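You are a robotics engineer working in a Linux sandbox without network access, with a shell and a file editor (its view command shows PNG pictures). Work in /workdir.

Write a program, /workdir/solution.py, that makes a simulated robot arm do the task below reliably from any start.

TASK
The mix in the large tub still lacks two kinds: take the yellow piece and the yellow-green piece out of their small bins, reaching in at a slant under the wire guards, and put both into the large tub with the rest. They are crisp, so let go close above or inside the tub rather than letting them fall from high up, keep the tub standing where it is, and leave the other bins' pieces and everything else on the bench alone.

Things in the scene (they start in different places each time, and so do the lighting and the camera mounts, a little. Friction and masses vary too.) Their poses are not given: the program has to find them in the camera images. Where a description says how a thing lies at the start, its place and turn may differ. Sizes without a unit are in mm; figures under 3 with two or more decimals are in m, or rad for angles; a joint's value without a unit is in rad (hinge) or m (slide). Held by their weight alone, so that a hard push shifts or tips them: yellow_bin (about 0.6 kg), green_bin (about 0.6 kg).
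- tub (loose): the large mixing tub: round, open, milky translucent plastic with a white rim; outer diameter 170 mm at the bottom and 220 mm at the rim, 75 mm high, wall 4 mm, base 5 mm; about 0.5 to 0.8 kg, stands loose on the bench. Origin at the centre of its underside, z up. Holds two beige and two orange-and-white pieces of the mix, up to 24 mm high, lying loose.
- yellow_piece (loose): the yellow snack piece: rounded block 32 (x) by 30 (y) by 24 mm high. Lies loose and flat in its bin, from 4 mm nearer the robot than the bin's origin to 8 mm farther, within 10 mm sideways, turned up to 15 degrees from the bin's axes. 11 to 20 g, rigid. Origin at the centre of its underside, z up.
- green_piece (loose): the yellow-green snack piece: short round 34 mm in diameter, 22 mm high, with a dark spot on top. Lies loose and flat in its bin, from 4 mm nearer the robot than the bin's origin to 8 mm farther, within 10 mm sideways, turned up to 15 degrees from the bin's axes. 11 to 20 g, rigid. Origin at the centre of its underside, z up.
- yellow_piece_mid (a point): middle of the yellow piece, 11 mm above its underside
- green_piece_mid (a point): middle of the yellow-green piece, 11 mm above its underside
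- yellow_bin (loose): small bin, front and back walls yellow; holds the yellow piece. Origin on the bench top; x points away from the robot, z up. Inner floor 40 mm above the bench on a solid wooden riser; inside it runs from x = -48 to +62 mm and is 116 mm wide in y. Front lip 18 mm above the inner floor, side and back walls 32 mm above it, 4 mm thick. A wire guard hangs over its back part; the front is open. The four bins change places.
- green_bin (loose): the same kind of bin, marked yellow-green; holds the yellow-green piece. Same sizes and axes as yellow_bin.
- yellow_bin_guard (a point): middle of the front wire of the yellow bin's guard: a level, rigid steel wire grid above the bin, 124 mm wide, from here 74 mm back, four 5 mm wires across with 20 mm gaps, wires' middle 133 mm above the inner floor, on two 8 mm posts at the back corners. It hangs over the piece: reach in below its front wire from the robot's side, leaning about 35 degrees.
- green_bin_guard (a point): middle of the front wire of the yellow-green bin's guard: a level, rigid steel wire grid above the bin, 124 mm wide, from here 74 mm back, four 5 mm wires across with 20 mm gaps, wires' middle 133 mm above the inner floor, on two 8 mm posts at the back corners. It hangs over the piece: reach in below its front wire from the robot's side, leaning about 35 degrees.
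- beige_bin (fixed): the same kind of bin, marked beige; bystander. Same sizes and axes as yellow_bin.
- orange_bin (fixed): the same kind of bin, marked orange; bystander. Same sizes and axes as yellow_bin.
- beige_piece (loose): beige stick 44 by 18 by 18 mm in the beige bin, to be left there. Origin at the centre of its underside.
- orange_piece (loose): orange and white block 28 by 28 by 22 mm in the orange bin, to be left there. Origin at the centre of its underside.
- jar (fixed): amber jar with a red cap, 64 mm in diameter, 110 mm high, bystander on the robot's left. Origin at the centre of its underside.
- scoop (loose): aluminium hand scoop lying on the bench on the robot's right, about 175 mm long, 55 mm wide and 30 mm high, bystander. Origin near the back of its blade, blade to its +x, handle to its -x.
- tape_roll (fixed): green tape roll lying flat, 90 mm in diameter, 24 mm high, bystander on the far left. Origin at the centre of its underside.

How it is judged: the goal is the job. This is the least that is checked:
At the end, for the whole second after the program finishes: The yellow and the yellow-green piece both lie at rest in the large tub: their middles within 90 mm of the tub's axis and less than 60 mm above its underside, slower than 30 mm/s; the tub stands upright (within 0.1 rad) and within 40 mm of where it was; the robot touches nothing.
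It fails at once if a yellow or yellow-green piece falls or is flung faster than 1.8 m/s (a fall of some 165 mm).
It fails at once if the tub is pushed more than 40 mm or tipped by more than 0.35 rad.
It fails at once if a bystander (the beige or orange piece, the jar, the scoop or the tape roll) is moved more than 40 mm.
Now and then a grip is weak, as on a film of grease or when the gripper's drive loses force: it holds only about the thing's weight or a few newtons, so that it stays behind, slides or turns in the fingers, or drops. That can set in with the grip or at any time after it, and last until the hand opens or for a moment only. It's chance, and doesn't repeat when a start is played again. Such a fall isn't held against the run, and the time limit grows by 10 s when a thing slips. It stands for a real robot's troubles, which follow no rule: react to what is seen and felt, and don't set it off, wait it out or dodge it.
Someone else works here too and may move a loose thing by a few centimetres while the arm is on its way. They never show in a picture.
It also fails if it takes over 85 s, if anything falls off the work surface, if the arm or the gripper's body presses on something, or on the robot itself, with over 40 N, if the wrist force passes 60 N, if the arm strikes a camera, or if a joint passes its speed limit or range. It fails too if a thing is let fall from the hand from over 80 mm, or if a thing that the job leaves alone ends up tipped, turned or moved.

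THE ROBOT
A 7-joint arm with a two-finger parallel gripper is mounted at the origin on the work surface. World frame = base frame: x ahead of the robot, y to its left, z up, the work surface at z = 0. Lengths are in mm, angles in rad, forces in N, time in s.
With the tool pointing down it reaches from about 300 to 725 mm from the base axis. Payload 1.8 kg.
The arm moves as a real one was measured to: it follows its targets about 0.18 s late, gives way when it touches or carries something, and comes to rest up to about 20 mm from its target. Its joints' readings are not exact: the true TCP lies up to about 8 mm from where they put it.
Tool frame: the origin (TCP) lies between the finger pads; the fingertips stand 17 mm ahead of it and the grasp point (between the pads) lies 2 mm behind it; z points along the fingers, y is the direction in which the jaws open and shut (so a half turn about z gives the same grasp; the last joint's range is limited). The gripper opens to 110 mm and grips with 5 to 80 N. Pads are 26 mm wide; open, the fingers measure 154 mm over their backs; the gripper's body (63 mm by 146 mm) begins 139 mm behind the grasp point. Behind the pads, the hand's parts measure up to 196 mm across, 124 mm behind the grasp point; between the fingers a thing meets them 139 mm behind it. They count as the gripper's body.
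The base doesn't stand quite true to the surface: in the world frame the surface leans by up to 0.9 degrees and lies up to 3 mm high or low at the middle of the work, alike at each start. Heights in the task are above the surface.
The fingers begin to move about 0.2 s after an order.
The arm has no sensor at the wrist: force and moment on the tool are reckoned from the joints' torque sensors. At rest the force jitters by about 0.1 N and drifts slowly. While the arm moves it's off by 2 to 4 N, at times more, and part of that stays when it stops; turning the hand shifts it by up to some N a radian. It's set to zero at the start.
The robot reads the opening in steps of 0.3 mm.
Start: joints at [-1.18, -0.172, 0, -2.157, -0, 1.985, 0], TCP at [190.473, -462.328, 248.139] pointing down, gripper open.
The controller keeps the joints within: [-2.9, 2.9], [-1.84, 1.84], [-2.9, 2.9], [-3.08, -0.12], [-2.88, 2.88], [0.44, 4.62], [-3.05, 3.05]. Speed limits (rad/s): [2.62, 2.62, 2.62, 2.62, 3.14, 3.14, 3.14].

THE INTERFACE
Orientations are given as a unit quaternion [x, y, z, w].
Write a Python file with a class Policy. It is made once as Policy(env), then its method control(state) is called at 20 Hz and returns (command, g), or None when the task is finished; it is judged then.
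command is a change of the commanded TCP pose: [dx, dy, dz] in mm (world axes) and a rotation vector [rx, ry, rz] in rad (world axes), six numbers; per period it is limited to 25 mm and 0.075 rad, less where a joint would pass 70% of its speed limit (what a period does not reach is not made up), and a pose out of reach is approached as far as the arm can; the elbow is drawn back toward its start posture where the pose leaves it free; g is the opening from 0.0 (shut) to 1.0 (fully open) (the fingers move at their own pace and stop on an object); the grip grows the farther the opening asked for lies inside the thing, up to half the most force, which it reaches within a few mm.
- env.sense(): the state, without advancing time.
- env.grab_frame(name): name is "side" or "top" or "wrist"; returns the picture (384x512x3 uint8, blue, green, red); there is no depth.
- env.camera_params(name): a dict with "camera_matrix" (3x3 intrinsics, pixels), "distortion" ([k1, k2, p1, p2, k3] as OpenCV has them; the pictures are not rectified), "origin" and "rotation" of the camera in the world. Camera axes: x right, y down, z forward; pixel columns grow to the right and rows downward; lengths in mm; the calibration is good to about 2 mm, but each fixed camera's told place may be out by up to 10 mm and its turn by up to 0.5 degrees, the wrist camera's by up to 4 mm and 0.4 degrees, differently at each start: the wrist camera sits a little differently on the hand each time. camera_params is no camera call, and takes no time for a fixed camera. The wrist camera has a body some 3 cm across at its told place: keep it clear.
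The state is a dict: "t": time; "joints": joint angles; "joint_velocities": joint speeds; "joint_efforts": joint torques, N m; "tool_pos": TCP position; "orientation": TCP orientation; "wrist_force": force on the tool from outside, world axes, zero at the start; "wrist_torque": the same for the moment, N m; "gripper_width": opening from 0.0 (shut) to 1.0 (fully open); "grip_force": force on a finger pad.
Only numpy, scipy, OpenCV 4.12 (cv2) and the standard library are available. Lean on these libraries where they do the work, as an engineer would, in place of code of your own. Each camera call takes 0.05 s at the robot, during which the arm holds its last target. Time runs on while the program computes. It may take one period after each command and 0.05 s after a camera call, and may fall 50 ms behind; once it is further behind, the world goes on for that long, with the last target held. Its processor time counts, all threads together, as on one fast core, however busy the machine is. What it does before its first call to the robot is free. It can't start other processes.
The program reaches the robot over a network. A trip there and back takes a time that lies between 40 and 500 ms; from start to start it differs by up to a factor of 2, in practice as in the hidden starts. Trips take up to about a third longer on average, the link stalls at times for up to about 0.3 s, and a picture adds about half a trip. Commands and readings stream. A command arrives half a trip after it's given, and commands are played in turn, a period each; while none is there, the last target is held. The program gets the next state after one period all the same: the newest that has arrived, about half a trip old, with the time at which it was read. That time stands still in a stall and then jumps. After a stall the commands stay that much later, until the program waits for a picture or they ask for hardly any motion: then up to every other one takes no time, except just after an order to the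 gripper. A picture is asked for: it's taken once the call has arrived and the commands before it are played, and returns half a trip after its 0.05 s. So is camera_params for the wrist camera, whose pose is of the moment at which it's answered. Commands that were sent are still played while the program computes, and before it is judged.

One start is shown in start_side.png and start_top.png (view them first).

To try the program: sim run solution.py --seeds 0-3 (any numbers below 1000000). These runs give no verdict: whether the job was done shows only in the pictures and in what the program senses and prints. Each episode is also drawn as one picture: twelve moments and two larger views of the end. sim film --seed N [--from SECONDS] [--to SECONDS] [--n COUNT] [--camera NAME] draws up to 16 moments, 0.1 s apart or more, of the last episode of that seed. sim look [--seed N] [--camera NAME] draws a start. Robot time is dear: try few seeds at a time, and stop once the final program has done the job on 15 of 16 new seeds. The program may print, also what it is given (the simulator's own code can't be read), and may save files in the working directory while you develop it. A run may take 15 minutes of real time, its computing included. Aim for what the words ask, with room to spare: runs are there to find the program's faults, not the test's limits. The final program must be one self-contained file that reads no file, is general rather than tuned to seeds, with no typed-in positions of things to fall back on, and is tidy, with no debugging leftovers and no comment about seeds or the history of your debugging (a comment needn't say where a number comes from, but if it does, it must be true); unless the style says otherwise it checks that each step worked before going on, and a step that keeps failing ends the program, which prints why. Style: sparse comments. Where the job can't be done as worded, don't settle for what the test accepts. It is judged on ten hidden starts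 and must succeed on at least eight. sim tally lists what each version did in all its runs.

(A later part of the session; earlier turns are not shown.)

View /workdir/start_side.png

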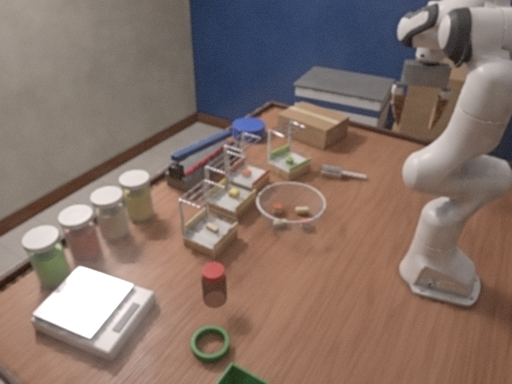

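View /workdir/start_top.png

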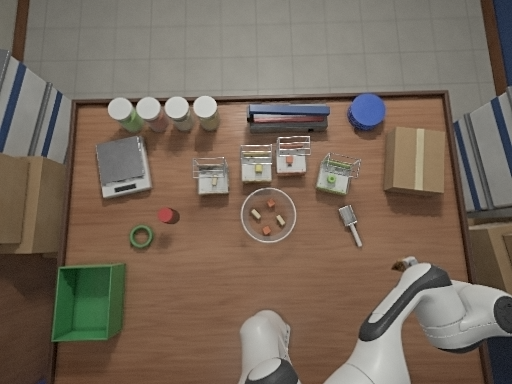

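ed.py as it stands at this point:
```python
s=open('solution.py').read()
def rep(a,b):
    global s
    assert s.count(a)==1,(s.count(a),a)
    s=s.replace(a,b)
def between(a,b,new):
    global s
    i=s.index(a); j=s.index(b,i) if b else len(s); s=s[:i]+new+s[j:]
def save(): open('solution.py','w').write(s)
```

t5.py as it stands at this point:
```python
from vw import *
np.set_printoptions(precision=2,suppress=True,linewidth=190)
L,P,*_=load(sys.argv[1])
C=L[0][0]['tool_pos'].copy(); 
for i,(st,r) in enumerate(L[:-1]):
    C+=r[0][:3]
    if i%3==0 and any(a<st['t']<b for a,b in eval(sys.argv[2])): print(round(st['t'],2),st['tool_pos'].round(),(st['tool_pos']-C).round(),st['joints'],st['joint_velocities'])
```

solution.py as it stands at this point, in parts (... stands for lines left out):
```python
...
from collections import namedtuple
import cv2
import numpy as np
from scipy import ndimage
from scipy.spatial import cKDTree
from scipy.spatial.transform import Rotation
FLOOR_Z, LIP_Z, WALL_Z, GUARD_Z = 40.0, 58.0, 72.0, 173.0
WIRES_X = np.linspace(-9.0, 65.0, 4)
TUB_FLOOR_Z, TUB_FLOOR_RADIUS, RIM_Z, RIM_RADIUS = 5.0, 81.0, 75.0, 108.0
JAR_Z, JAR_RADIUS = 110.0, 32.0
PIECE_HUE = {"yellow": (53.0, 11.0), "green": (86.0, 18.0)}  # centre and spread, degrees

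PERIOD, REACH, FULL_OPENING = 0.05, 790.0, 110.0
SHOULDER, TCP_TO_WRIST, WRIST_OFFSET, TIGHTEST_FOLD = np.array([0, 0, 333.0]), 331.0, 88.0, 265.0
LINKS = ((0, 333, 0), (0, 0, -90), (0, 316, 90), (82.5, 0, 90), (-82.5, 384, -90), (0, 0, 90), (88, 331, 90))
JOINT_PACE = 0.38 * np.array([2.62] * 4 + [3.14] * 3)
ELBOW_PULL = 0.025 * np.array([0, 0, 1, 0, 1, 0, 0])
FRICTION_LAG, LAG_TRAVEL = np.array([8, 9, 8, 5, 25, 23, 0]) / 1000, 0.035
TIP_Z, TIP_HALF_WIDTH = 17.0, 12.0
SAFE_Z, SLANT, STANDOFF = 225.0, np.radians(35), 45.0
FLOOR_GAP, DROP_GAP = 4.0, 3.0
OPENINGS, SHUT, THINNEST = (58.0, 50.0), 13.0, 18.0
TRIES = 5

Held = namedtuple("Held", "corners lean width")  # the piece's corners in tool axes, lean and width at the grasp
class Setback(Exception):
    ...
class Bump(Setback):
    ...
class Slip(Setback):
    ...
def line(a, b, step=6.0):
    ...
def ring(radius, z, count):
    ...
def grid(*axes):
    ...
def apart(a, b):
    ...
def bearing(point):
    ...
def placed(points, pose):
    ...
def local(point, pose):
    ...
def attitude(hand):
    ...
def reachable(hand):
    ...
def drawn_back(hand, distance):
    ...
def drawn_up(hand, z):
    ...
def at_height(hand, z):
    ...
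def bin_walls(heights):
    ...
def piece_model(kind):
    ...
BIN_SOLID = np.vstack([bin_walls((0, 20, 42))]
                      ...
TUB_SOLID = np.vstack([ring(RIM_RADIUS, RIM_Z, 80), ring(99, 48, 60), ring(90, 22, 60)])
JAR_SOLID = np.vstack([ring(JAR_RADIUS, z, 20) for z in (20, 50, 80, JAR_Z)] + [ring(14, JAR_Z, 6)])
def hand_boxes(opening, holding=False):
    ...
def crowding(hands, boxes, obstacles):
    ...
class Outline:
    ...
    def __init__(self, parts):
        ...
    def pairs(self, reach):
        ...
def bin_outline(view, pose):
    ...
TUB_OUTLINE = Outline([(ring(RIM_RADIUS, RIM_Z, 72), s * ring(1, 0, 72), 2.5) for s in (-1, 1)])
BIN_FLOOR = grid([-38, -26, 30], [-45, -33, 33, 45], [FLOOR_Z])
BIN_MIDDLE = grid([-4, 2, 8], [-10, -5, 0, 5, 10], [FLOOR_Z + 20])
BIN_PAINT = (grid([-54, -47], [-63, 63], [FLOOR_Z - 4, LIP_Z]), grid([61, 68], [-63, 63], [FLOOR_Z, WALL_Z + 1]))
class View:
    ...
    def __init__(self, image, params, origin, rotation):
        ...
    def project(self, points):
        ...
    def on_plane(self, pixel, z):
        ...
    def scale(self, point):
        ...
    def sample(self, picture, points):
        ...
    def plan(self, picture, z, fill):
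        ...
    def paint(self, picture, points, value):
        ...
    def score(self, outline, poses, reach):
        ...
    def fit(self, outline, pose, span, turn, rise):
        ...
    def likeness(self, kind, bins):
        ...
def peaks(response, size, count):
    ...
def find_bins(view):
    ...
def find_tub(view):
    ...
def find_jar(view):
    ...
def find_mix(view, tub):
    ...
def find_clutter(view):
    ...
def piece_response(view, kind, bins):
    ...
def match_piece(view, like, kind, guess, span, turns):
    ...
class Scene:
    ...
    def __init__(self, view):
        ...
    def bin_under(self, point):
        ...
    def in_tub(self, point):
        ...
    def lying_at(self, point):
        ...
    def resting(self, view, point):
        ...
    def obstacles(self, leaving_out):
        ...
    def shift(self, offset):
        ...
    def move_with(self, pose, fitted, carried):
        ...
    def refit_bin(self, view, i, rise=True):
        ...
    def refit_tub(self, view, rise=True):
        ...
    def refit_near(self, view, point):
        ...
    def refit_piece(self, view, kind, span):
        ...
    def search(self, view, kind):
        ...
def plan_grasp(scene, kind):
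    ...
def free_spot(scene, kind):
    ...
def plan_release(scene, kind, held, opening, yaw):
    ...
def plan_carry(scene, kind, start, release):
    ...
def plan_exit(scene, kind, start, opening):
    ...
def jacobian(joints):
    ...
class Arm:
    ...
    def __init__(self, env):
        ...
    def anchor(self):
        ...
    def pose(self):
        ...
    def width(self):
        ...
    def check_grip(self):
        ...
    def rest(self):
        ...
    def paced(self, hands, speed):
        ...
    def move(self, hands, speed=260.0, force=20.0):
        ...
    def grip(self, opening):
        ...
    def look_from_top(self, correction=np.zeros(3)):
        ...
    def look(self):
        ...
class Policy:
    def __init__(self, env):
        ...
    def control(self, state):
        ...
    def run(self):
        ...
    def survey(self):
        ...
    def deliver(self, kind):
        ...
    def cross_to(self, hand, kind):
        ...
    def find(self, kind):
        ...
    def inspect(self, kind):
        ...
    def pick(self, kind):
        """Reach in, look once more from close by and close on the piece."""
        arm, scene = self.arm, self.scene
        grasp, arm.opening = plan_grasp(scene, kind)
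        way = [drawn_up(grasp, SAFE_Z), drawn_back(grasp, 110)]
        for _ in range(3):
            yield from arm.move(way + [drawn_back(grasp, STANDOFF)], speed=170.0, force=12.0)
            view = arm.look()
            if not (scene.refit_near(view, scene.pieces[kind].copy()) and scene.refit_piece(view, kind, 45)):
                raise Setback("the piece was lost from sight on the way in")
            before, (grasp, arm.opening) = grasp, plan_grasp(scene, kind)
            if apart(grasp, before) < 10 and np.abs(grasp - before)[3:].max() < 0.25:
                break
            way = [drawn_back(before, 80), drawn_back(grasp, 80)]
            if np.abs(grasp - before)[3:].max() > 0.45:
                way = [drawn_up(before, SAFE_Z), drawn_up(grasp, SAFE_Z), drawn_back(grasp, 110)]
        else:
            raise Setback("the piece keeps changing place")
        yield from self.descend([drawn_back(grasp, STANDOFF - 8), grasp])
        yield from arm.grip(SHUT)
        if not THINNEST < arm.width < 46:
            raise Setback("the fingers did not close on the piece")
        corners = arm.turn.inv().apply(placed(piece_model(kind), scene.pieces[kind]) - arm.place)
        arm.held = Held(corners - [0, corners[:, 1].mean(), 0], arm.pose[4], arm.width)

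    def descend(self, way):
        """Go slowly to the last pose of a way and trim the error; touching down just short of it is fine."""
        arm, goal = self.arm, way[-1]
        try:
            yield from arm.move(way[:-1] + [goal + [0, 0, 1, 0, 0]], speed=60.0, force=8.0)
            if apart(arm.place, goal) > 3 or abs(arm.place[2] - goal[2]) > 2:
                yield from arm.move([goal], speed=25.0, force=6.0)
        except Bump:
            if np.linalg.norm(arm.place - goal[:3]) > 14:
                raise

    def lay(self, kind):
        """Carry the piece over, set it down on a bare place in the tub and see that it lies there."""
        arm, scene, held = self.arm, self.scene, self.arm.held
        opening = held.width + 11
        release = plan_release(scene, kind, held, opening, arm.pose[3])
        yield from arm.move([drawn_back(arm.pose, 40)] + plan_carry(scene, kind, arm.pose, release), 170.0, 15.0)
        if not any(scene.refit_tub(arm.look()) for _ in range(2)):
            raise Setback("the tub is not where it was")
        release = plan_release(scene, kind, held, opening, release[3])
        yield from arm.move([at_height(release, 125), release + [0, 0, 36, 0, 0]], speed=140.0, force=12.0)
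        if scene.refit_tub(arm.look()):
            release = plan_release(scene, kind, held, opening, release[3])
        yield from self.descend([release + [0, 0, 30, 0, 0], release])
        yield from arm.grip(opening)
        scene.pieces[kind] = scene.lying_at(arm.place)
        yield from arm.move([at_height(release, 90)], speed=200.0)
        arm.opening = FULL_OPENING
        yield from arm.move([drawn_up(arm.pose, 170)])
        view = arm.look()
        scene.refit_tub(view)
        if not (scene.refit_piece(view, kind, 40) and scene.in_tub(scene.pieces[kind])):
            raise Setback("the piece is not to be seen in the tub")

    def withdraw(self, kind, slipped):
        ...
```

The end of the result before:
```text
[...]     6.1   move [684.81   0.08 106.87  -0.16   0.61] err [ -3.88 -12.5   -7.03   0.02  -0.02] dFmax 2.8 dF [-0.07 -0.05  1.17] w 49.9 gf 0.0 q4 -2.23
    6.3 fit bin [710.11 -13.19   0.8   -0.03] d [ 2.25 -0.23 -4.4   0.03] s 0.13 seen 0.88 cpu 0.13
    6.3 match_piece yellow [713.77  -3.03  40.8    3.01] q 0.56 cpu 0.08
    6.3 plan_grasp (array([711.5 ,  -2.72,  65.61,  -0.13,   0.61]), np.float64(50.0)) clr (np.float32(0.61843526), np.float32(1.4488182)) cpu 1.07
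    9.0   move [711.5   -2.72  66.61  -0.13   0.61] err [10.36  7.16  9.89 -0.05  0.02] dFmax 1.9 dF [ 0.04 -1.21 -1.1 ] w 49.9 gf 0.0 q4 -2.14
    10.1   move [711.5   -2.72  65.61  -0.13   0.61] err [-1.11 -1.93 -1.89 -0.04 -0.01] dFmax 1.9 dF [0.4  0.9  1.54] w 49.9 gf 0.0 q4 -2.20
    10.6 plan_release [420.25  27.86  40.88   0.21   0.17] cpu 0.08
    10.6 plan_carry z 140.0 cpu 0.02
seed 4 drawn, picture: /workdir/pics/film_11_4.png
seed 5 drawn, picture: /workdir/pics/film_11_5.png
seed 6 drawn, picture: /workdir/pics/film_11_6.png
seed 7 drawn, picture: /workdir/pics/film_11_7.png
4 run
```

```bash
cd /workdir; python3 - <<'E'
from ed import *
rep("np.array([8, 9, 8, 5, 25, 23, 0]) / 1000, 0.035","np.array([0, 0.009, 0, 0.005, 0, 0.023, 0]), 0.035")
rep("yield from arm.move([drawn_back(arm.pose, 40)] + plan_carry(scene, kind, arm.pose, release), 170.0, 15.0)","way = [drawn_back(arm.pose, 40)] + plan_carry(scene, kind, arm.pose, release)\n        yield from arm.move(way, speed=170.0, force=15.0)")
rep("self.descend([drawn_back(grasp, STANDOFF - 8), grasp])","self.descend(drawn_back(grasp, 32), grasp)")
rep("self.descend([release + [0, 0, 30, 0, 0], release])","self.descend(release + [0, 0, 28, 0, 0], release)")
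between('    def descend','    def lay','''    def descend(self, gate, goal):
        """Line up at the gate, then go slowly to the goal; touching down just short of it is fine."""
        arm, line_in = self.arm, (goal - gate)[:3] / np.linalg.norm((goal - gate)[:3])
        for _ in range(3):
            off_line = np.linalg.norm(np.cross(arm.place - goal[:3], line_in))
            if off_line < 4 and (attitude(goal) * arm.turn.inv()).magnitude() < 0.06:
                break
            yield from arm.move([gate], speed=60.0, force=8.0)
        try:
            yield from arm.move([goal + [0, 0, 1, 0, 0]], speed=60.0, force=8.0)
            if apart(arm.place, goal) > 3 or abs(arm.place[2] - goal[2]) > 2:
                yield from arm.move([goal], speed=25.0, force=6.0)
        except Bump:
            if np.linalg.norm(arm.place - goal[:3]) > 14:
                raise

''')
save()
E
wc -l solution.py; grep -c "^def \|^class " solution.py; grep "^def \|^class " solution.py | sort | uniq -d; python3 mkdbg.py; sim run dbg.py --seeds 4,7 > o1.txt 2>&1; cat o1.txt
```

```text
823 solution.py
39
seed 4: ran (40.19 s, 0.74 s of it while the program computed)
  peaks (forces smoothed over 0.04 s; joint_speed as a share of its limit): {'wrist_N': 4.02, 'joint_speed': 0.47}
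  printed:
    2.7   move [ 401.46 -154.42  225.     -0.07    0.42] err [ 1.51 -9.69 -1.86 -0.02  0.  ] dFmax 3.3 dF [1.34 1.12 0.61] w 109.9 gf 0.0 q4 -2.84
    2.9 fit bin [ 533.   -172.15   -4.5    -0.02] d [ 18.75 -10.15  -4.5    0.06] s 0.18 seen 1.00 cpu 0.17
    2.9 match_piece yellow [ 531.6  -170.52   35.5     0.13] q 0.73 cpu 0.05
    2.9 plan_grasp (array([ 529.31, -170.7 ,   60.31,    0.08,    0.61]), np.float64(58.0)) clr (np.float32(0.0), np.float32(8.229398)) cpu 0.02
    5.6   move [ 503.59 -172.83   97.17    0.08    0.61] err [-2.75  6.25  3.27 -0.    0.01] dFmax 3.4 dF [ 1.42 -0.52 -0.32] w 57.9 gf 0.0 q4 -2.65
    6.0 fit bin [ 533.87 -169.42   -2.97   -0.01] d [0.87 2.72 1.53 0.01] s 0.24 seen 0.89 cpu 0.16
    6.0 match_piece yellow [ 532.14 -167.6    37.03    0.13] q 0.74 cpu 0.08
    6.0 plan_grasp (array([ 529.86, -167.8 ,   61.84,    0.09,    0.61]), np.float64(58.0)) clr (np.float32(0.0), np.float32(8.266796)) cpu 0.02
    7.5   move [ 529.86 -167.8    62.84    0.09    0.61] err [ 1.49 10.77 -3.47  0.   -0.  ] dFmax 4.4 dF [-0.18 -1.07  3.03] w 57.9 gf 1.4 q4 -2.52
    8.4   move [ 529.86 -167.8    61.84    0.09    0.61] err [-0.13 -2.35 -1.85 -0.   -0.  ] dFmax 4.6 dF [ 2.03  2.3  -3.26] w 57.9 gf 0.3 q4 -2.51
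    8.9 plan_release [406.26 111.26  29.15  -0.63   0.4 ] cpu 0.09
    8.9 plan_carry z 140.0 cpu 0.02
    12.8   move [406.26 111.26 140.    -0.63   0.4 ] err [-2.6  -2.07  2.19  0.03 -0.02] dFmax 3.8 dF [-1.4  -0.4  -0.41] w 27.8 gf 40.0 q4 -2.78
    13.0 fit tub [410.32 152.65   5.35   0.  ] d [-9.18  7.4   9.85  0.  ] s 0.20 seen 0.48 cpu 0.05
    13.0 plan_release [398.54 117.74  39.63  -0.6    0.34] cpu 0.07
    14.2   move [398.54 117.74  75.63  -0.6    0.34] err [ 3.91  3.27 -3.05  0.    0.  ] dFmax 1.9 dF [ 0.12 -0.7   0.69] w 27.8 gf 40.0 q4 -2.86
    14.4 fit tub [410.74 153.94   3.11   0.  ] d [ 0.42  1.28 -2.24  0.  ] s 0.23 seen 0.51 cpu 0.06
    14.4 plan_release [398.5  119.36  37.19  -0.6    0.36] cpu 0.08
    15.1   move [398.5  119.36  65.19  -0.6    0.36] err [ 0.7   1.46  2.53 -0.    0.  ] dFmax 1.3 dF [ 0.42 -1.24  0.28] w 27.8 gf 40.0 q4 -2.86
    16.2   move [398.5  119.36  38.19  -0.6    0.36] err [-0.11 -2.53 -0.93  0.    0.01] dFmax 1.7 dF [-1.77  0.34  0.27] w 27.8 gf 40.0 q4 -2.87
    18.0   move [398.5  119.36  90.    -0.6    0.36] err [-2.76 -1.55 -4.65 -0.03 -0.01] dFmax 2.3 dF [ 1.01  0.21 -1.58] w 38.7 gf 0.0 q4 -2.84
    19.1   move [370.61 136.16 170.    -0.63   0.35] err [5.66 0.1  5.84 0.   0.02] dFmax 3.1 dF [-0.42 -1.05  0.59] w 109.9 gf 0.0 q4 -2.78
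    19.4 fit tub [412.03 153.56   5.29   0.  ] d [ 1.29 -0.38  2.18  0.  ] s 0.18 seen 0.60 cpu 0.05
    19.4 match_piece yellow [400.63 111.19  10.29   2.49] q 0.71 cpu 0.06
    22.2   move [ 599.93 -101.11  225.     -0.07    0.61] err [ 1.67  9.87 -4.29  0.01 -0.01] dFmax 4.4 dF [0.52 0.82 0.69] w 109.9 gf 0.0 q4 -2.55
    22.4 fit bin [ 714.3  -104.29   -2.17   -0.05] d [1.51 5.86 2.33 0.02] s 0.14 seen 1.00 cpu 0.15
    22.4 fit bin [706.51  68.5   -0.75  -0.01] d [-2.84  8.64  3.75  0.  ] s 0.16 seen 0.86 cpu 0.13
    22.4 match_piece green [ 717.9  -101.7    37.83    0.  ] q 0.78 cpu 0.01
    22.4 plan_grasp (array([ 715.97, -101.8 ,   62.52,    0.05,    0.51]), np.float64(58.0)) clr (np.float32(0.020828988), np.float32(8.8209)) cpu 0.16
    24.5   move [ 694.18 -102.91  101.87    0.05    0.51] err [ 0.64 -3.86 -4.37 -0.   -0.01] dFmax 3.4 dF [-0.96 -1.06 -0.68] w 57.9 gf 0.0 q4 -2.16
    24.7 fit bin [ 714.51 -104.12   -4.49   -0.03] d [ 0.21  0.17 -2.32  0.02] s 0.18 seen 0.89 cpu 0.12
    24.7 match_piece green [ 717.89 -102.67   35.51    0.  ] q 0.79 cpu 0.01
    24.7 plan_grasp (array([ 715.96, -102.8 ,   60.19,    0.07,    0.51]), np.float64(58.0)) clr (np.float32(0.043869305), np.float32(9.232396)) cpu 0.24
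    26.3   move [ 715.96 -102.8    61.19    0.07    0.51] err [-2.49  0.37  2.79 -0.   -0.  ] dFmax 2.2 dF [1.66 0.59 0.18] w 57.9 gf 0.0 q4 -2.10
    27.0   move [ 715.96 -102.8    60.19    0.07    0.51] err [-1.38 -0.48  0.55  0.02 -0.  ] dFmax 1.0 dF [-0.95  0.64  0.42] w 57.9 gf 0.1 q4 -2.10
    27.6 plan_release [417.65 157.08  42.64  -0.08   0.25] cpu 0.08
    27.6 plan_carry z 161.25 cpu 0.03
    31.3   move [417.65 157.08 161.25  -0.08   0.25] err [ 3.42  8.71 -3.7   0.   -0.02] dFmax 4.6 dF [ 0.13 -1.04 -2.73] w 30.7 gf 40.0 q4 -2.70
    31.5 fit tub [413.66 153.38   3.13   0.  ] d [ 1.63 -0.18 -2.16  0.  ] s 0.18 seen 0.52 cpu 0.04
    31.5 plan_release [419.28 156.89  40.48  -0.09   0.25] cpu 0.08
    32.8   move [419.28 156.89  76.48  -0.09   0.25] err [-0.8   1.42 -0.21 -0.    0.01] dFmax 3.1 dF [-0.25  0.41  1.29] w 30.7 gf 40.0 q4 -2.80
    33.0 fit tub [412.79 154.8    2.44   0.  ] d [-0.87  1.43 -0.69  0.  ] s 0.23 seen 0.56 cpu 0.05
    33.0 plan_release [418.42 158.34  39.79  -0.08   0.25] cpu 0.07
    34.2   move [418.42 158.34  40.79  -0.08   0.25] err [-1.94 -0.34  2.09 -0.    0.  ] dFmax 2.0 dF [ 1.23 -0.78  0.98] w 30.7 gf 40.0 q4 -2.80
    35.0   move [418.42 158.34  39.79  -0.08   0.25] err [ 1.34 -2.83  2.91 -0.    0.01] dFmax 1.3 dF [-0.57  0.05 -1.22] w 30.7 gf 40.0 q4 -2.80
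    36.8   move [418.42 158.34  90.    -0.08   0.25] err [ 6.62 -2.45 -0.74 -0.02  0.01] dFmax 2.6 dF [ 0.84  0.01 -0.27] w 41.6 gf 0.0 q4 -2.76
    38.3   move [403.73 158.15 170.    -0.11   0.26] err [ 1.63 -3.26  2.76 -0.    0.01] dFmax 2.5 dF [-0.24 -1.   -0.44] w 109.9 gf 0.0 q4 -2.74
    38.7 fit tub [413.58 153.41   3.93   0.  ] d [ 0.79 -1.4   1.49  0.  ] s 0.17 seen 0.51 cpu 0.04
    38.7 match_piece green [416.68 153.85   8.93   0.  ] q 0.82 cpu 0.01
    Both pieces lie in the tub.
    saved d/r_1799222633771.pkl q4min -2.9514882438462746
seed 7: ran (43.02 s, 0.99 s of it while the program computed)
  peaks (forces smoothed over 0.04 s; joint_speed as a share of its limit): {'wrist_N': 2.69, 'joint_speed': 0.44}
  printed:
    3.4   move [594.19   4.13 225.    -0.08   0.61] err [-2.15 -7.1  -3.54  0.    0.01] dFmax 4.2 dF [-1.77  1.49 -0.6 ] w 109.9 gf 0.0 q4 -2.62
    3.5 fit bin [707.7  -13.05   5.2   -0.06] d [2.95 1.7  5.2  0.02] s 0.15 seen 1.00 cpu 0.12
    3.5 fit bin [702.2  135.48   2.34  -0.05] d [ 1.    0.18 -2.86 -0.02] s 0.15 seen 0.86 cpu 0.12
    3.5 match_piece yellow [712.54  -4.43  45.2    2.88] q 0.67 cpu 0.05
    3.5 plan_grasp (array([710.27,  -4.08,  70.01,  -0.16,   0.61]), np.float64(50.0)) clr (np.float32(0.25992593), np.float32(2.7401772)) cpu 0.78
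    6.2   move [684.77  -0.09 106.87  -0.16   0.61] err [-3.89 -2.28 -6.78  0.01 -0.02] dFmax 2.8 dF [-0.52  0.01  0.82] w 49.9 gf 0.0 q4 -2.24
    6.3 fit bin [709.96 -12.25   0.8   -0.04] d [ 2.26  0.8  -4.4   0.02] s 0.13 seen 0.86 cpu 0.13
    6.3 match_piece yellow [712.79  -3.33  40.8    3.01] q 0.67 cpu 0.08
    6.3 plan_grasp (array([710.52,  -3.01,  65.61,  -0.14,   0.61]), np.float64(50.0)) clr (np.float32(0.29779574), np.float32(2.7713509)) cpu 0.95
    7.5   move [692.34  -0.47  91.82  -0.14   0.61] err [-0.41  5.04  5.46 -0.    0.01] dFmax 1.2 dF [-0.02 -0.01  0.88] w 49.9 gf 0.0 q4 -2.22
    8.2   move [692.34  -0.47  91.82  -0.14   0.61] err [-0.5  -0.78 -0.29 -0.02  0.  ] dFmax 1.1 dF [ 0.33 -0.26 -1.03] w 49.9 gf 0.0 q4 -2.22
    10.1   move [710.52  -3.01  66.61  -0.14   0.61] err [ 9.95  2.62  3.25 -0.    0.01] dFmax 1.9 dF [-0.98  0.42 -0.26] w 49.9 gf 0.0 q4 -2.16
    11.0   move [710.52  -3.01  65.61  -0.14   0.61] err [-0.32  0.68 -4.27 -0.   -0.  ] dFmax 1.3 dF [1.22 0.11 0.26] w 49.9 gf 0.0 q4 -2.21
    11.8 plan_release [419.63  27.67  38.49   0.21   0.17] cpu 0.07
    11.8 plan_carry z 140.00000000000003 cpu 0.01
    14.8   move [419.63  27.67 140.     0.21   0.17] err [-3.24 -8.43 -1.25 -0.01 -0.02] dFmax 2.6 dF [-0.74 -1.54 -1.31] w 28.1 gf 40.0 q4 -2.75
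    15.2 fit tub [428.05  28.83   6.67   0.  ] d [ 0.86 -1.02  1.47  0.  ] s 0.22 seen 0.61 cpu 0.04
    15.2 plan_release [420.11  26.54  39.87   0.21   0.18] cpu 0.08
    16.4   move [420.11  26.54  75.87   0.21   0.18] err [ 1.17  3.21 -0.97  0.    0.01] dFmax 3.5 dF [-0.54  1.93  1.11] w 28.1 gf 40.0 q4 -2.84
    16.6 fit tub [427.3   30.63   5.9    0.  ] d [-0.76  1.81 -0.77  0.  ] s 0.23 seen 0.58 cpu 0.06
    16.6 plan_release [419.73  28.47  39.18   0.21   0.17] cpu 0.10
    17.8   move [419.73  28.47  40.18   0.21   0.17] err [-1.83  1.03  2.27  0.    0.01] dFmax 1.4 dF [ 0.75 -0.41  0.27] w 28.1 gf 40.0 q4 -2.84
    18.5   move [419.73  28.47  39.18   0.21   0.17] err [ 0.07 -0.03  2.49 -0.    0.  ] dFmax 0.7 dF [-0.63 -0.13  0.03] w 28.1 gf 40.0 q4 -2.83
    19.9   move [419.73  28.47  90.     0.21   0.17] err [ 4.45  1.82 -0.67  0.   -0.01] dFmax 2.7 dF [-0.67  0.95 -1.64] w 39.0 gf 0.0 q4 -2.78
    20.9   move [411.38  27.47 170.     0.22   0.16] err [1.67 2.58 3.69 0.01 0.01] dFmax 3.5 dF [ 0.55 -1.01  1.58] w 109.9 gf 0.0 q4 -2.73
    21.1 fit tub [428.08  27.35   6.58   0.  ] d [ 0.78 -3.28  0.69  0.  ] s 0.20 seen 0.58 cpu 0.04
    21.1 match_piece yellow [416.76  22.83  11.58   0.  ] q 0.73 cpu 0.05
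    23.1   move [589.7  136.4  225.    -0.05   0.61] err [ 1.45 -4.21 -5.12  0.02  0.  ] dFmax 2.8 dF [ 0.76  0.65 -0.89] w 109.9 gf 0.0 q4 -2.52
    23.2 fit bin [701.15 136.83   6.02  -0.05] d [-1.05  1.35  3.68  0.  ] s 0.16 seen 0.99 cpu 0.13
    23.2 fit bin [708.77 -11.15   5.29  -0.06] d [-1.19  1.1   4.49 -0.02] s 0.14 seen 0.88 cpu 0.11
    23.2 match_piece green [702.91 131.61  46.02   0.  ] q 0.70 cpu 0.00
    23.2 plan_grasp (array([700.64, 131.95,  70.83,  -0.15,   0.61]), np.float64(58.0)) clr (np.float32(0.0), np.float32(6.3443975)) cpu 0.03
    25.3   move [675.12 135.81 107.69  -0.15   0.61] err [-1.65 -1.77 -3.74  0.01 -0.02] dFmax 2.6 dF [ 0.07 -1.06  1.85] w 57.9 gf 0.0 q4 -2.19
    25.5 fit bin [703.79 138.19   1.63  -0.07] d [ 2.64  1.36 -4.39 -0.02] s 0.16 seen 0.89 cpu 0.16
    25.5 match_piece green [705.22 132.16  41.63   0.  ] q 0.78 cpu 0.01
    25.5 plan_grasp (array([702.96, 132.54,  66.44,  -0.17,   0.61]), np.float64(58.0)) clr (np.float32(0.0), np.float32(5.552722)) cpu 0.04
    26.5   move [684.86 135.59  92.65  -0.17   0.61] err [-2.35  0.21  2.76 -0.01 -0.  ] dFmax 2.1 dF [-1.06  0.68 -1.25] w 57.9 gf 0.0 q4 -2.16
    27.8   move [702.96 132.54  67.44  -0.17   0.61] err [0.86 1.56 0.52 0.   0.  ] dFmax 1.9 dF [ 0.8  -1.28 -1.26] w 57.9 gf 0.0 q4 -2.08
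    28.3 plan_release [466.56  32.66  43.92  -0.82   0.5 ] cpu 0.07
    28.3 plan_carry z 140.0 cpu 0.01
    30.9   move [466.56  32.66 140.    -0.82   0.5 ] err [10.32 -8.51 -0.4   0.    0.01] dFmax 3.0 dF [ 1.06  2.12 -0.27] w 30.1 gf 40.0 q4 -2.63
    green piece, try 1: the tub is not where it was.
    33.1   move [444.61  58.3  225.    -0.82   0.5 ] err [ 0.68 -0.88  3.41 -0.04  0.01] dFmax 1.9 dF [ 0.48 -1.63 -1.02] w 30.1 gf 40.0 q4 -2.63
    33.1 plan_release [466.56  32.66  43.92  -0.82   0.5 ] cpu 0.06
    33.1 plan_carry z 228.41015324684096 cpu 0.01
    34.5   move [466.56  32.66 225.    -0.82   0.5 ] err [-1.47 10.17 -5.49 -0.   -0.03] dFmax 2.8 dF [-0.6   0.69  1.43] w 30.1 gf 40.0 q4 -2.59
    green piece, try 2: the tub is not where it was.
    35.3 plan_release [466.56  32.66  43.92  -0.82   0.5 ] cpu 0.07
    35.3 plan_carry z 219.77183533644487 cpu 0.01
    36.5   move [466.56  32.66 219.77  -0.82   0.5 ] err [ 1.54  0.09  2.65  0.01 -0.  ] dFmax 1.8 dF [0.68 0.77 0.78] w 30.1 gf 40.0 q4 -2.59
    green piece, try 3: the tub is not where it was.
    37.3 plan_release [466.56  32.66  43.92  -0.82   0.5 ] cpu 0.08
    37.3 plan_carry z 222.69678145736177 cpu 0.01
    38.6   move [466.56  32.66 222.7   -0.82   0.5 ] err [-2.07 -1.61 -1.15  0.01 -0.  ] dFmax 2.8 dF [-0.41  0.46  0.38] w 30.1 gf 40.0 q4 -2.60
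    green piece, try 4: the tub is not where it was.
    39.4 plan_release [466.56  32.66  43.92  -0.82   0.5 ] cpu 0.07
    39.4 plan_carry z 221.6379815489862 cpu 0.01
    40.6   move [466.56  32.66 221.64  -0.82   0.5 ] err [ 0.03  0.81 -0.65  0.    0.  ] dFmax 1.8 dF [ 0.46 -0.42 -0.39] w 30.1 gf 40.0 q4 -2.61
    green piece, try 5: the tub is not where it was.
    Stopping: the green piece is not in the tub after 5 tries.
    saved d/r_1799222635437.pkl q4min -2.840695717100479
seed 4 drawn, picture: /workdir/pics/film_13_4.png
seed 7 drawn, picture: /workdir/pics/film_13_7.png
2 run
```

```bash
cd /workdir; sed -i 's/i%3==0/i%2==0/; s/(st\[.tool_pos.\]-C).round()/r[0][:3].round(1)/' t5.py; python3 t5.py d/r_1799222633771.pkl "[(5.2,8.5)]"; echo; python3 t5.py d/r_1799222635437.pkl "[(8.2,11.1)]"
```

```text
5.24 [ 494. -165.  104.] [0. 0. 0.] [ 0.6  -0.21 -0.9  -2.68  1.38  3.05 -1.77] [ 0.01  0.25 -0.    0.18  0.58 -0.18 -0.49]
5.34 [ 497. -166.  102.] [0. 0. 0.] [ 0.6  -0.19 -0.9  -2.67  1.42  3.03 -1.81] [-0.    0.21  0.01  0.13  0.31 -0.14 -0.24]
5.44 [ 499. -166.  101.] [0. 0. 0.] [ 0.59 -0.17 -0.89 -2.66  1.44  3.02 -1.82] [-0.15  0.15  0.17  0.07  0.1  -0.08 -0.05]
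5.54 [ 500. -166.  101.] [0. 0. 0.] [ 0.57 -0.16 -0.86 -2.65  1.45  3.01 -1.82] [-0.24  0.09  0.25  0.03  0.04 -0.06  0.  ]
5.63 [ 501. -167.  100.] [ 1.8  2.8 -4.2] [ 0.55 -0.15 -0.84 -2.65  1.45  3.01 -1.82] [-0.27  0.06  0.27  0.01  0.04 -0.05 -0.01]
6.22 [ 500. -167.  101.] [ 2.1  1.8 -3.1] [ 0.42 -0.13 -0.72 -2.65  1.47  2.99 -1.83] [-0.03  0.01  0.03 -0.    0.   -0.    0.  ]
6.32 [ 501. -167.  101.] [ 2.1  1.1 -2.6] [ 0.42 -0.13 -0.72 -2.65  1.47  2.98 -1.83] [-0.05  0.03  0.06  0.01  0.1  -0.07 -0.07]
6.42 [ 502. -163.   99.] [ 2.   0.6 -2.5] [ 0.41 -0.12 -0.71 -2.64  1.49  2.97 -1.85] [-0.15  0.15  0.15  0.07  0.31 -0.24 -0.25]
6.52 [ 505. -159.   96.] [ 1.9  0.4 -2.4] [ 0.39 -0.1  -0.69 -2.63  1.52  2.94 -1.87] [-0.18  0.25  0.2   0.12  0.33 -0.24 -0.25]
6.62 [ 508. -156.   91.] [ 1.9  0.2 -2.4] [ 0.37 -0.08 -0.67 -2.62  1.56  2.92 -1.89] [-0.2   0.31  0.23  0.15  0.31 -0.2  -0.21]
6.71 [ 511. -154.   86.] [ 1.9  0.1 -2.4] [ 0.35 -0.05 -0.65 -2.61  1.58  2.91 -1.91] [-0.2   0.32  0.24  0.17  0.29 -0.16 -0.18]
6.82 [ 516. -154.   80.] [ 1.9  0.1 -2.4] [ 0.33 -0.01 -0.62 -2.59  1.61  2.89 -1.93] [-0.2   0.31  0.24  0.17  0.26 -0.13 -0.15]
6.92 [ 519. -153.   75.] [ 0.1 -0.2 -0.2] [ 0.31  0.02 -0.6  -2.57  1.64  2.88 -1.94] [-0.2   0.29  0.23  0.17  0.23 -0.1  -0.14]
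7.02 [ 523. -153.   69.] [0. 0. 0.] [ 0.29  0.05 -0.57 -2.55  1.66  2.87 -1.96] [-0.19  0.27  0.23  0.16  0.21 -0.08 -0.14]
7.12 [ 527. -154.   65.] [0. 0. 0.] [ 0.27  0.07 -0.55 -2.54  1.68  2.86 -1.97] [-0.19  0.23  0.19  0.16  0.16 -0.04 -0.11]
7.22 [ 529. -156.   61.] [0. 0. 0.] [ 0.26  0.09 -0.53 -2.52  1.69  2.86 -1.98] [-0.18  0.15  0.18  0.1   0.04 -0.01 -0.02]
7.32 [ 530. -157.   59.] [0. 0. 0.] [ 0.24  0.1  -0.52 -2.52  1.69  2.86 -1.98] [-0.17  0.03  0.17  0.04 -0.    0.   -0.  ]
7.42 [ 531. -157.   59.] [0. 0. 0.] [ 0.22  0.1  -0.5  -2.52  1.69  2.86 -1.98] [-0.17  0.    0.16  0.01 -0.    0.   -0.01]
7.52 [ 531. -157.   59.] [-0.6 -2.6  0.4] [ 0.21  0.1  -0.48 -2.52  1.69  2.86 -1.98] [-0.16  0.    0.15  0.01 -0.   -0.   -0.01]
7.61 [ 532. -157.   59.] [-0.5 -2.3  0.4] [ 0.19  0.1  -0.47 -2.51  1.69  2.86 -1.98] [-0.16  0.    0.15  0.01 -0.    0.   -0.01]
7.72 [ 532. -157.   59.] [-0.5 -2.   0.4] [ 0.17  0.1  -0.46 -2.51  1.69  2.86 -1.98] [-0.15  0.    0.14  0.01  0.04 -0.   -0.04]
7.82 [ 532. -158.   59.] [-0.4 -1.8  0.4] [ 0.16  0.1  -0.44 -2.51  1.7   2.86 -1.99] [-0.14 -0.    0.13  0.01  0.09  0.02 -0.09]
7.92 [ 533. -159.   60.] [0. 0. 0.] [ 0.15  0.1  -0.43 -2.51  1.71  2.87 -2.  ] [-0.13  0.    0.13  0.02  0.1   0.09 -0.09]
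8.02 [ 532. -163.   60.] [0. 0. 0.] [ 0.14  0.1  -0.42 -2.51  1.72  2.88 -2.01] [-0.12  0.    0.12  0.01  0.1   0.14 -0.09]
8.12 [ 531. -167.   60.] [0. 0. 0.] [ 0.12  0.1  -0.4  -2.51  1.73  2.89 -2.02] [-0.12 -0.    0.11  0.01  0.09  0.11 -0.09]
8.22 [ 530. -169.   60.] [0. 0. 0.] [ 0.11  0.1  -0.39 -2.51  1.73  2.9  -2.02] [-0.12  0.    0.11  0.    0.02  0.03 -0.03]
8.32 [ 530. -170.   60.] [0. 0. 0.] [ 0.1   0.1  -0.38 -2.51  1.74  2.9  -2.03] [-0.11  0.    0.11  0.01 -0.    0.01 -0.01]
8.41 [ 530. -170.   60.] [0. 0. 0.] [ 0.09  0.1  -0.37 -2.51  1.74  2.9  -2.03] [-0.1  -0.    0.11  0.   -0.    0.01 -0.  ]

8.3 [692.  -1.  92.] [ 1.9  0.2 -2.2] [-0.01  0.32 -0.1  -2.22 -1.07  3.14  1.14] [ 0.11  0.   -0.1  -0.    0.09  0.   -0.04]
8.4 [693.  -1.  92.] [ 1.9  0.1 -2.2] [ 0.    0.32 -0.11 -2.22 -1.06  3.14  1.14] [ 0.12  0.01 -0.11 -0.    0.09  0.   -0.06]
8.5 [693.  -1.  91.] [ 1.9  0.1 -2.3] [ 0.02  0.32 -0.12 -2.22 -1.05  3.15  1.13] [ 0.14  0.06 -0.15  0.03  0.06  0.07 -0.04]
8.6 [695.  -1.  89.] [ 1.9  0.  -2.3] [ 0.03  0.33 -0.14 -2.21 -1.05  3.15  1.13] [ 0.15  0.14 -0.16  0.08  0.07  0.1  -0.06]
8.7 [698.  -1.  84.] [ 0.7  0.  -0.9] [ 0.05  0.35 -0.16 -2.2  -1.04  3.16  1.12] [ 0.14  0.19 -0.16  0.11  0.1   0.12 -0.09]
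8.79 [701.  -1.  80.] [0. 0. 0.] [ 0.06  0.36 -0.17 -2.19 -1.03  3.18  1.11] [ 0.14  0.21 -0.15  0.13  0.13  0.11 -0.11]
8.9 [705.  -1.  74.] [0. 0. 0.] [ 0.07  0.39 -0.19 -2.17 -1.01  3.19  1.1 ] [ 0.12  0.21 -0.13  0.13  0.16  0.1  -0.14]
9.01 [708.  -0.  69.] [0. 0. 0.] [ 0.08  0.41 -0.2  -2.16 -0.99  3.2   1.08] [ 0.11  0.14 -0.1   0.07  0.18  0.07 -0.15]
9.1 [710.  -0.  67.] [0. 0. 0.] [ 0.09  0.42 -0.21 -2.16 -0.98  3.2   1.07] [ 0.1   0.06 -0.09  0.02  0.19  0.05 -0.15]
9.2 [711.  -0.  66.] [0. 0. 0.] [ 0.1   0.42 -0.22 -2.16 -0.96  3.21  1.05] [ 0.1   0.02 -0.08  0.    0.18  0.02 -0.15]
9.3 [713.  -0.  67.] [0. 0. 0.] [ 0.11  0.42 -0.22 -2.16 -0.94  3.21  1.04] [ 0.09  0.   -0.08  0.    0.18  0.01 -0.16]
9.4 [714.  -0.  69.] [0. 0. 0.] [ 0.12  0.42 -0.23 -2.16 -0.92  3.21  1.02] [ 0.09  0.   -0.07  0.    0.19  0.01 -0.16]
9.5 [715.  -0.  70.] [0. 0. 0.] [ 0.13  0.42 -0.24 -2.16 -0.9   3.21  1.  ] [ 0.08  0.01 -0.07 -0.    0.19  0.02 -0.16]
9.6 [717.  -0.  70.] [0. 0. 0.] [ 0.14  0.42 -0.24 -2.16 -0.88  3.21  0.99] [ 0.08  0.02 -0.06  0.    0.19  0.02 -0.16]
9.7 [718.  -0.  70.] [0. 0. 0.] [ 0.15  0.42 -0.25 -2.16 -0.86  3.21  0.97] [ 0.07  0.02 -0.06  0.    0.2   0.02 -0.16]
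9.79 [719.  -0.  70.] [0. 0. 0.] [ 0.15  0.43 -0.26 -2.16 -0.85  3.22  0.96] [ 0.07  0.02 -0.05  0.    0.2   0.02 -0.17]
9.9 [720.  -0.  70.] [0. 0. 0.] [ 0.16  0.43 -0.26 -2.16 -0.82  3.22  0.94] [ 0.07  0.02 -0.05 -0.01  0.2   0.02 -0.17]
10.0 [720.  -0.  70.] [0. 0. 0.] [ 0.17  0.43 -0.27 -2.16 -0.8   3.22  0.92] [ 0.06  0.01 -0.04 -0.02  0.2   0.02 -0.17]
10.1 [721.  -0.  70.] [-1.5 -0.3 -0.6] [ 0.17  0.43 -0.27 -2.16 -0.78  3.22  0.9 ] [ 0.06  0.   -0.04 -0.03  0.2   0.02 -0.17]
10.2 [721.  -0.  70.] [-1.4 -0.3 -0.5] [ 0.18  0.43 -0.27 -2.17 -0.76  3.22  0.89] [ 0.06  0.   -0.04 -0.03  0.2   0.02 -0.17]
10.3 [720.  -0.  70.] [-1.3 -0.3 -0.5] [ 0.19  0.43 -0.28 -2.17 -0.75  3.23  0.87] [ 0.08  0.   -0.06 -0.05  0.18  0.03 -0.16]
10.4 [719.  -1.  68.] [-1.3 -0.3 -0.4] [ 0.19  0.43 -0.29 -2.18 -0.73  3.23  0.86] [ 0.09  0.   -0.08 -0.07  0.17  0.04 -0.15]
10.5 [717.  -1.  67.] [0. 0. 0.] [ 0.2   0.43 -0.29 -2.18 -0.71  3.24  0.84] [ 0.1  -0.   -0.09 -0.09  0.17  0.05 -0.15]
10.6 [714.  -1.  65.] [0. 0. 0.] [ 0.21  0.43 -0.3  -2.19 -0.69  3.24  0.83] [ 0.1   0.   -0.09 -0.09  0.18  0.05 -0.15]
10.7 [712.  -2.  63.] [0. 0. 0.] [ 0.22  0.43 -0.31 -2.2  -0.68  3.25  0.81] [ 0.08  0.   -0.07 -0.08  0.18  0.04 -0.16]
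10.8 [711.  -2.  62.] [0. 0. 0.] [ 0.23  0.43 -0.32 -2.21 -0.66  3.25  0.79] [ 0.05 -0.   -0.03 -0.05  0.19  0.03 -0.16]
10.9 [710.  -2.  61.] [0. 0. 0.] [ 0.23  0.43 -0.32 -2.21 -0.64  3.25  0.78] [ 0.04  0.   -0.02 -0.03  0.19  0.01 -0.16]
10.99 [710.  -2.  61.] [0. 0. 0.] [ 0.24  0.43 -0.32 -2.21 -0.62  3.25  0.76] [ 0.04  0.   -0.01 -0.02  0.18  0.01 -0.16]
```

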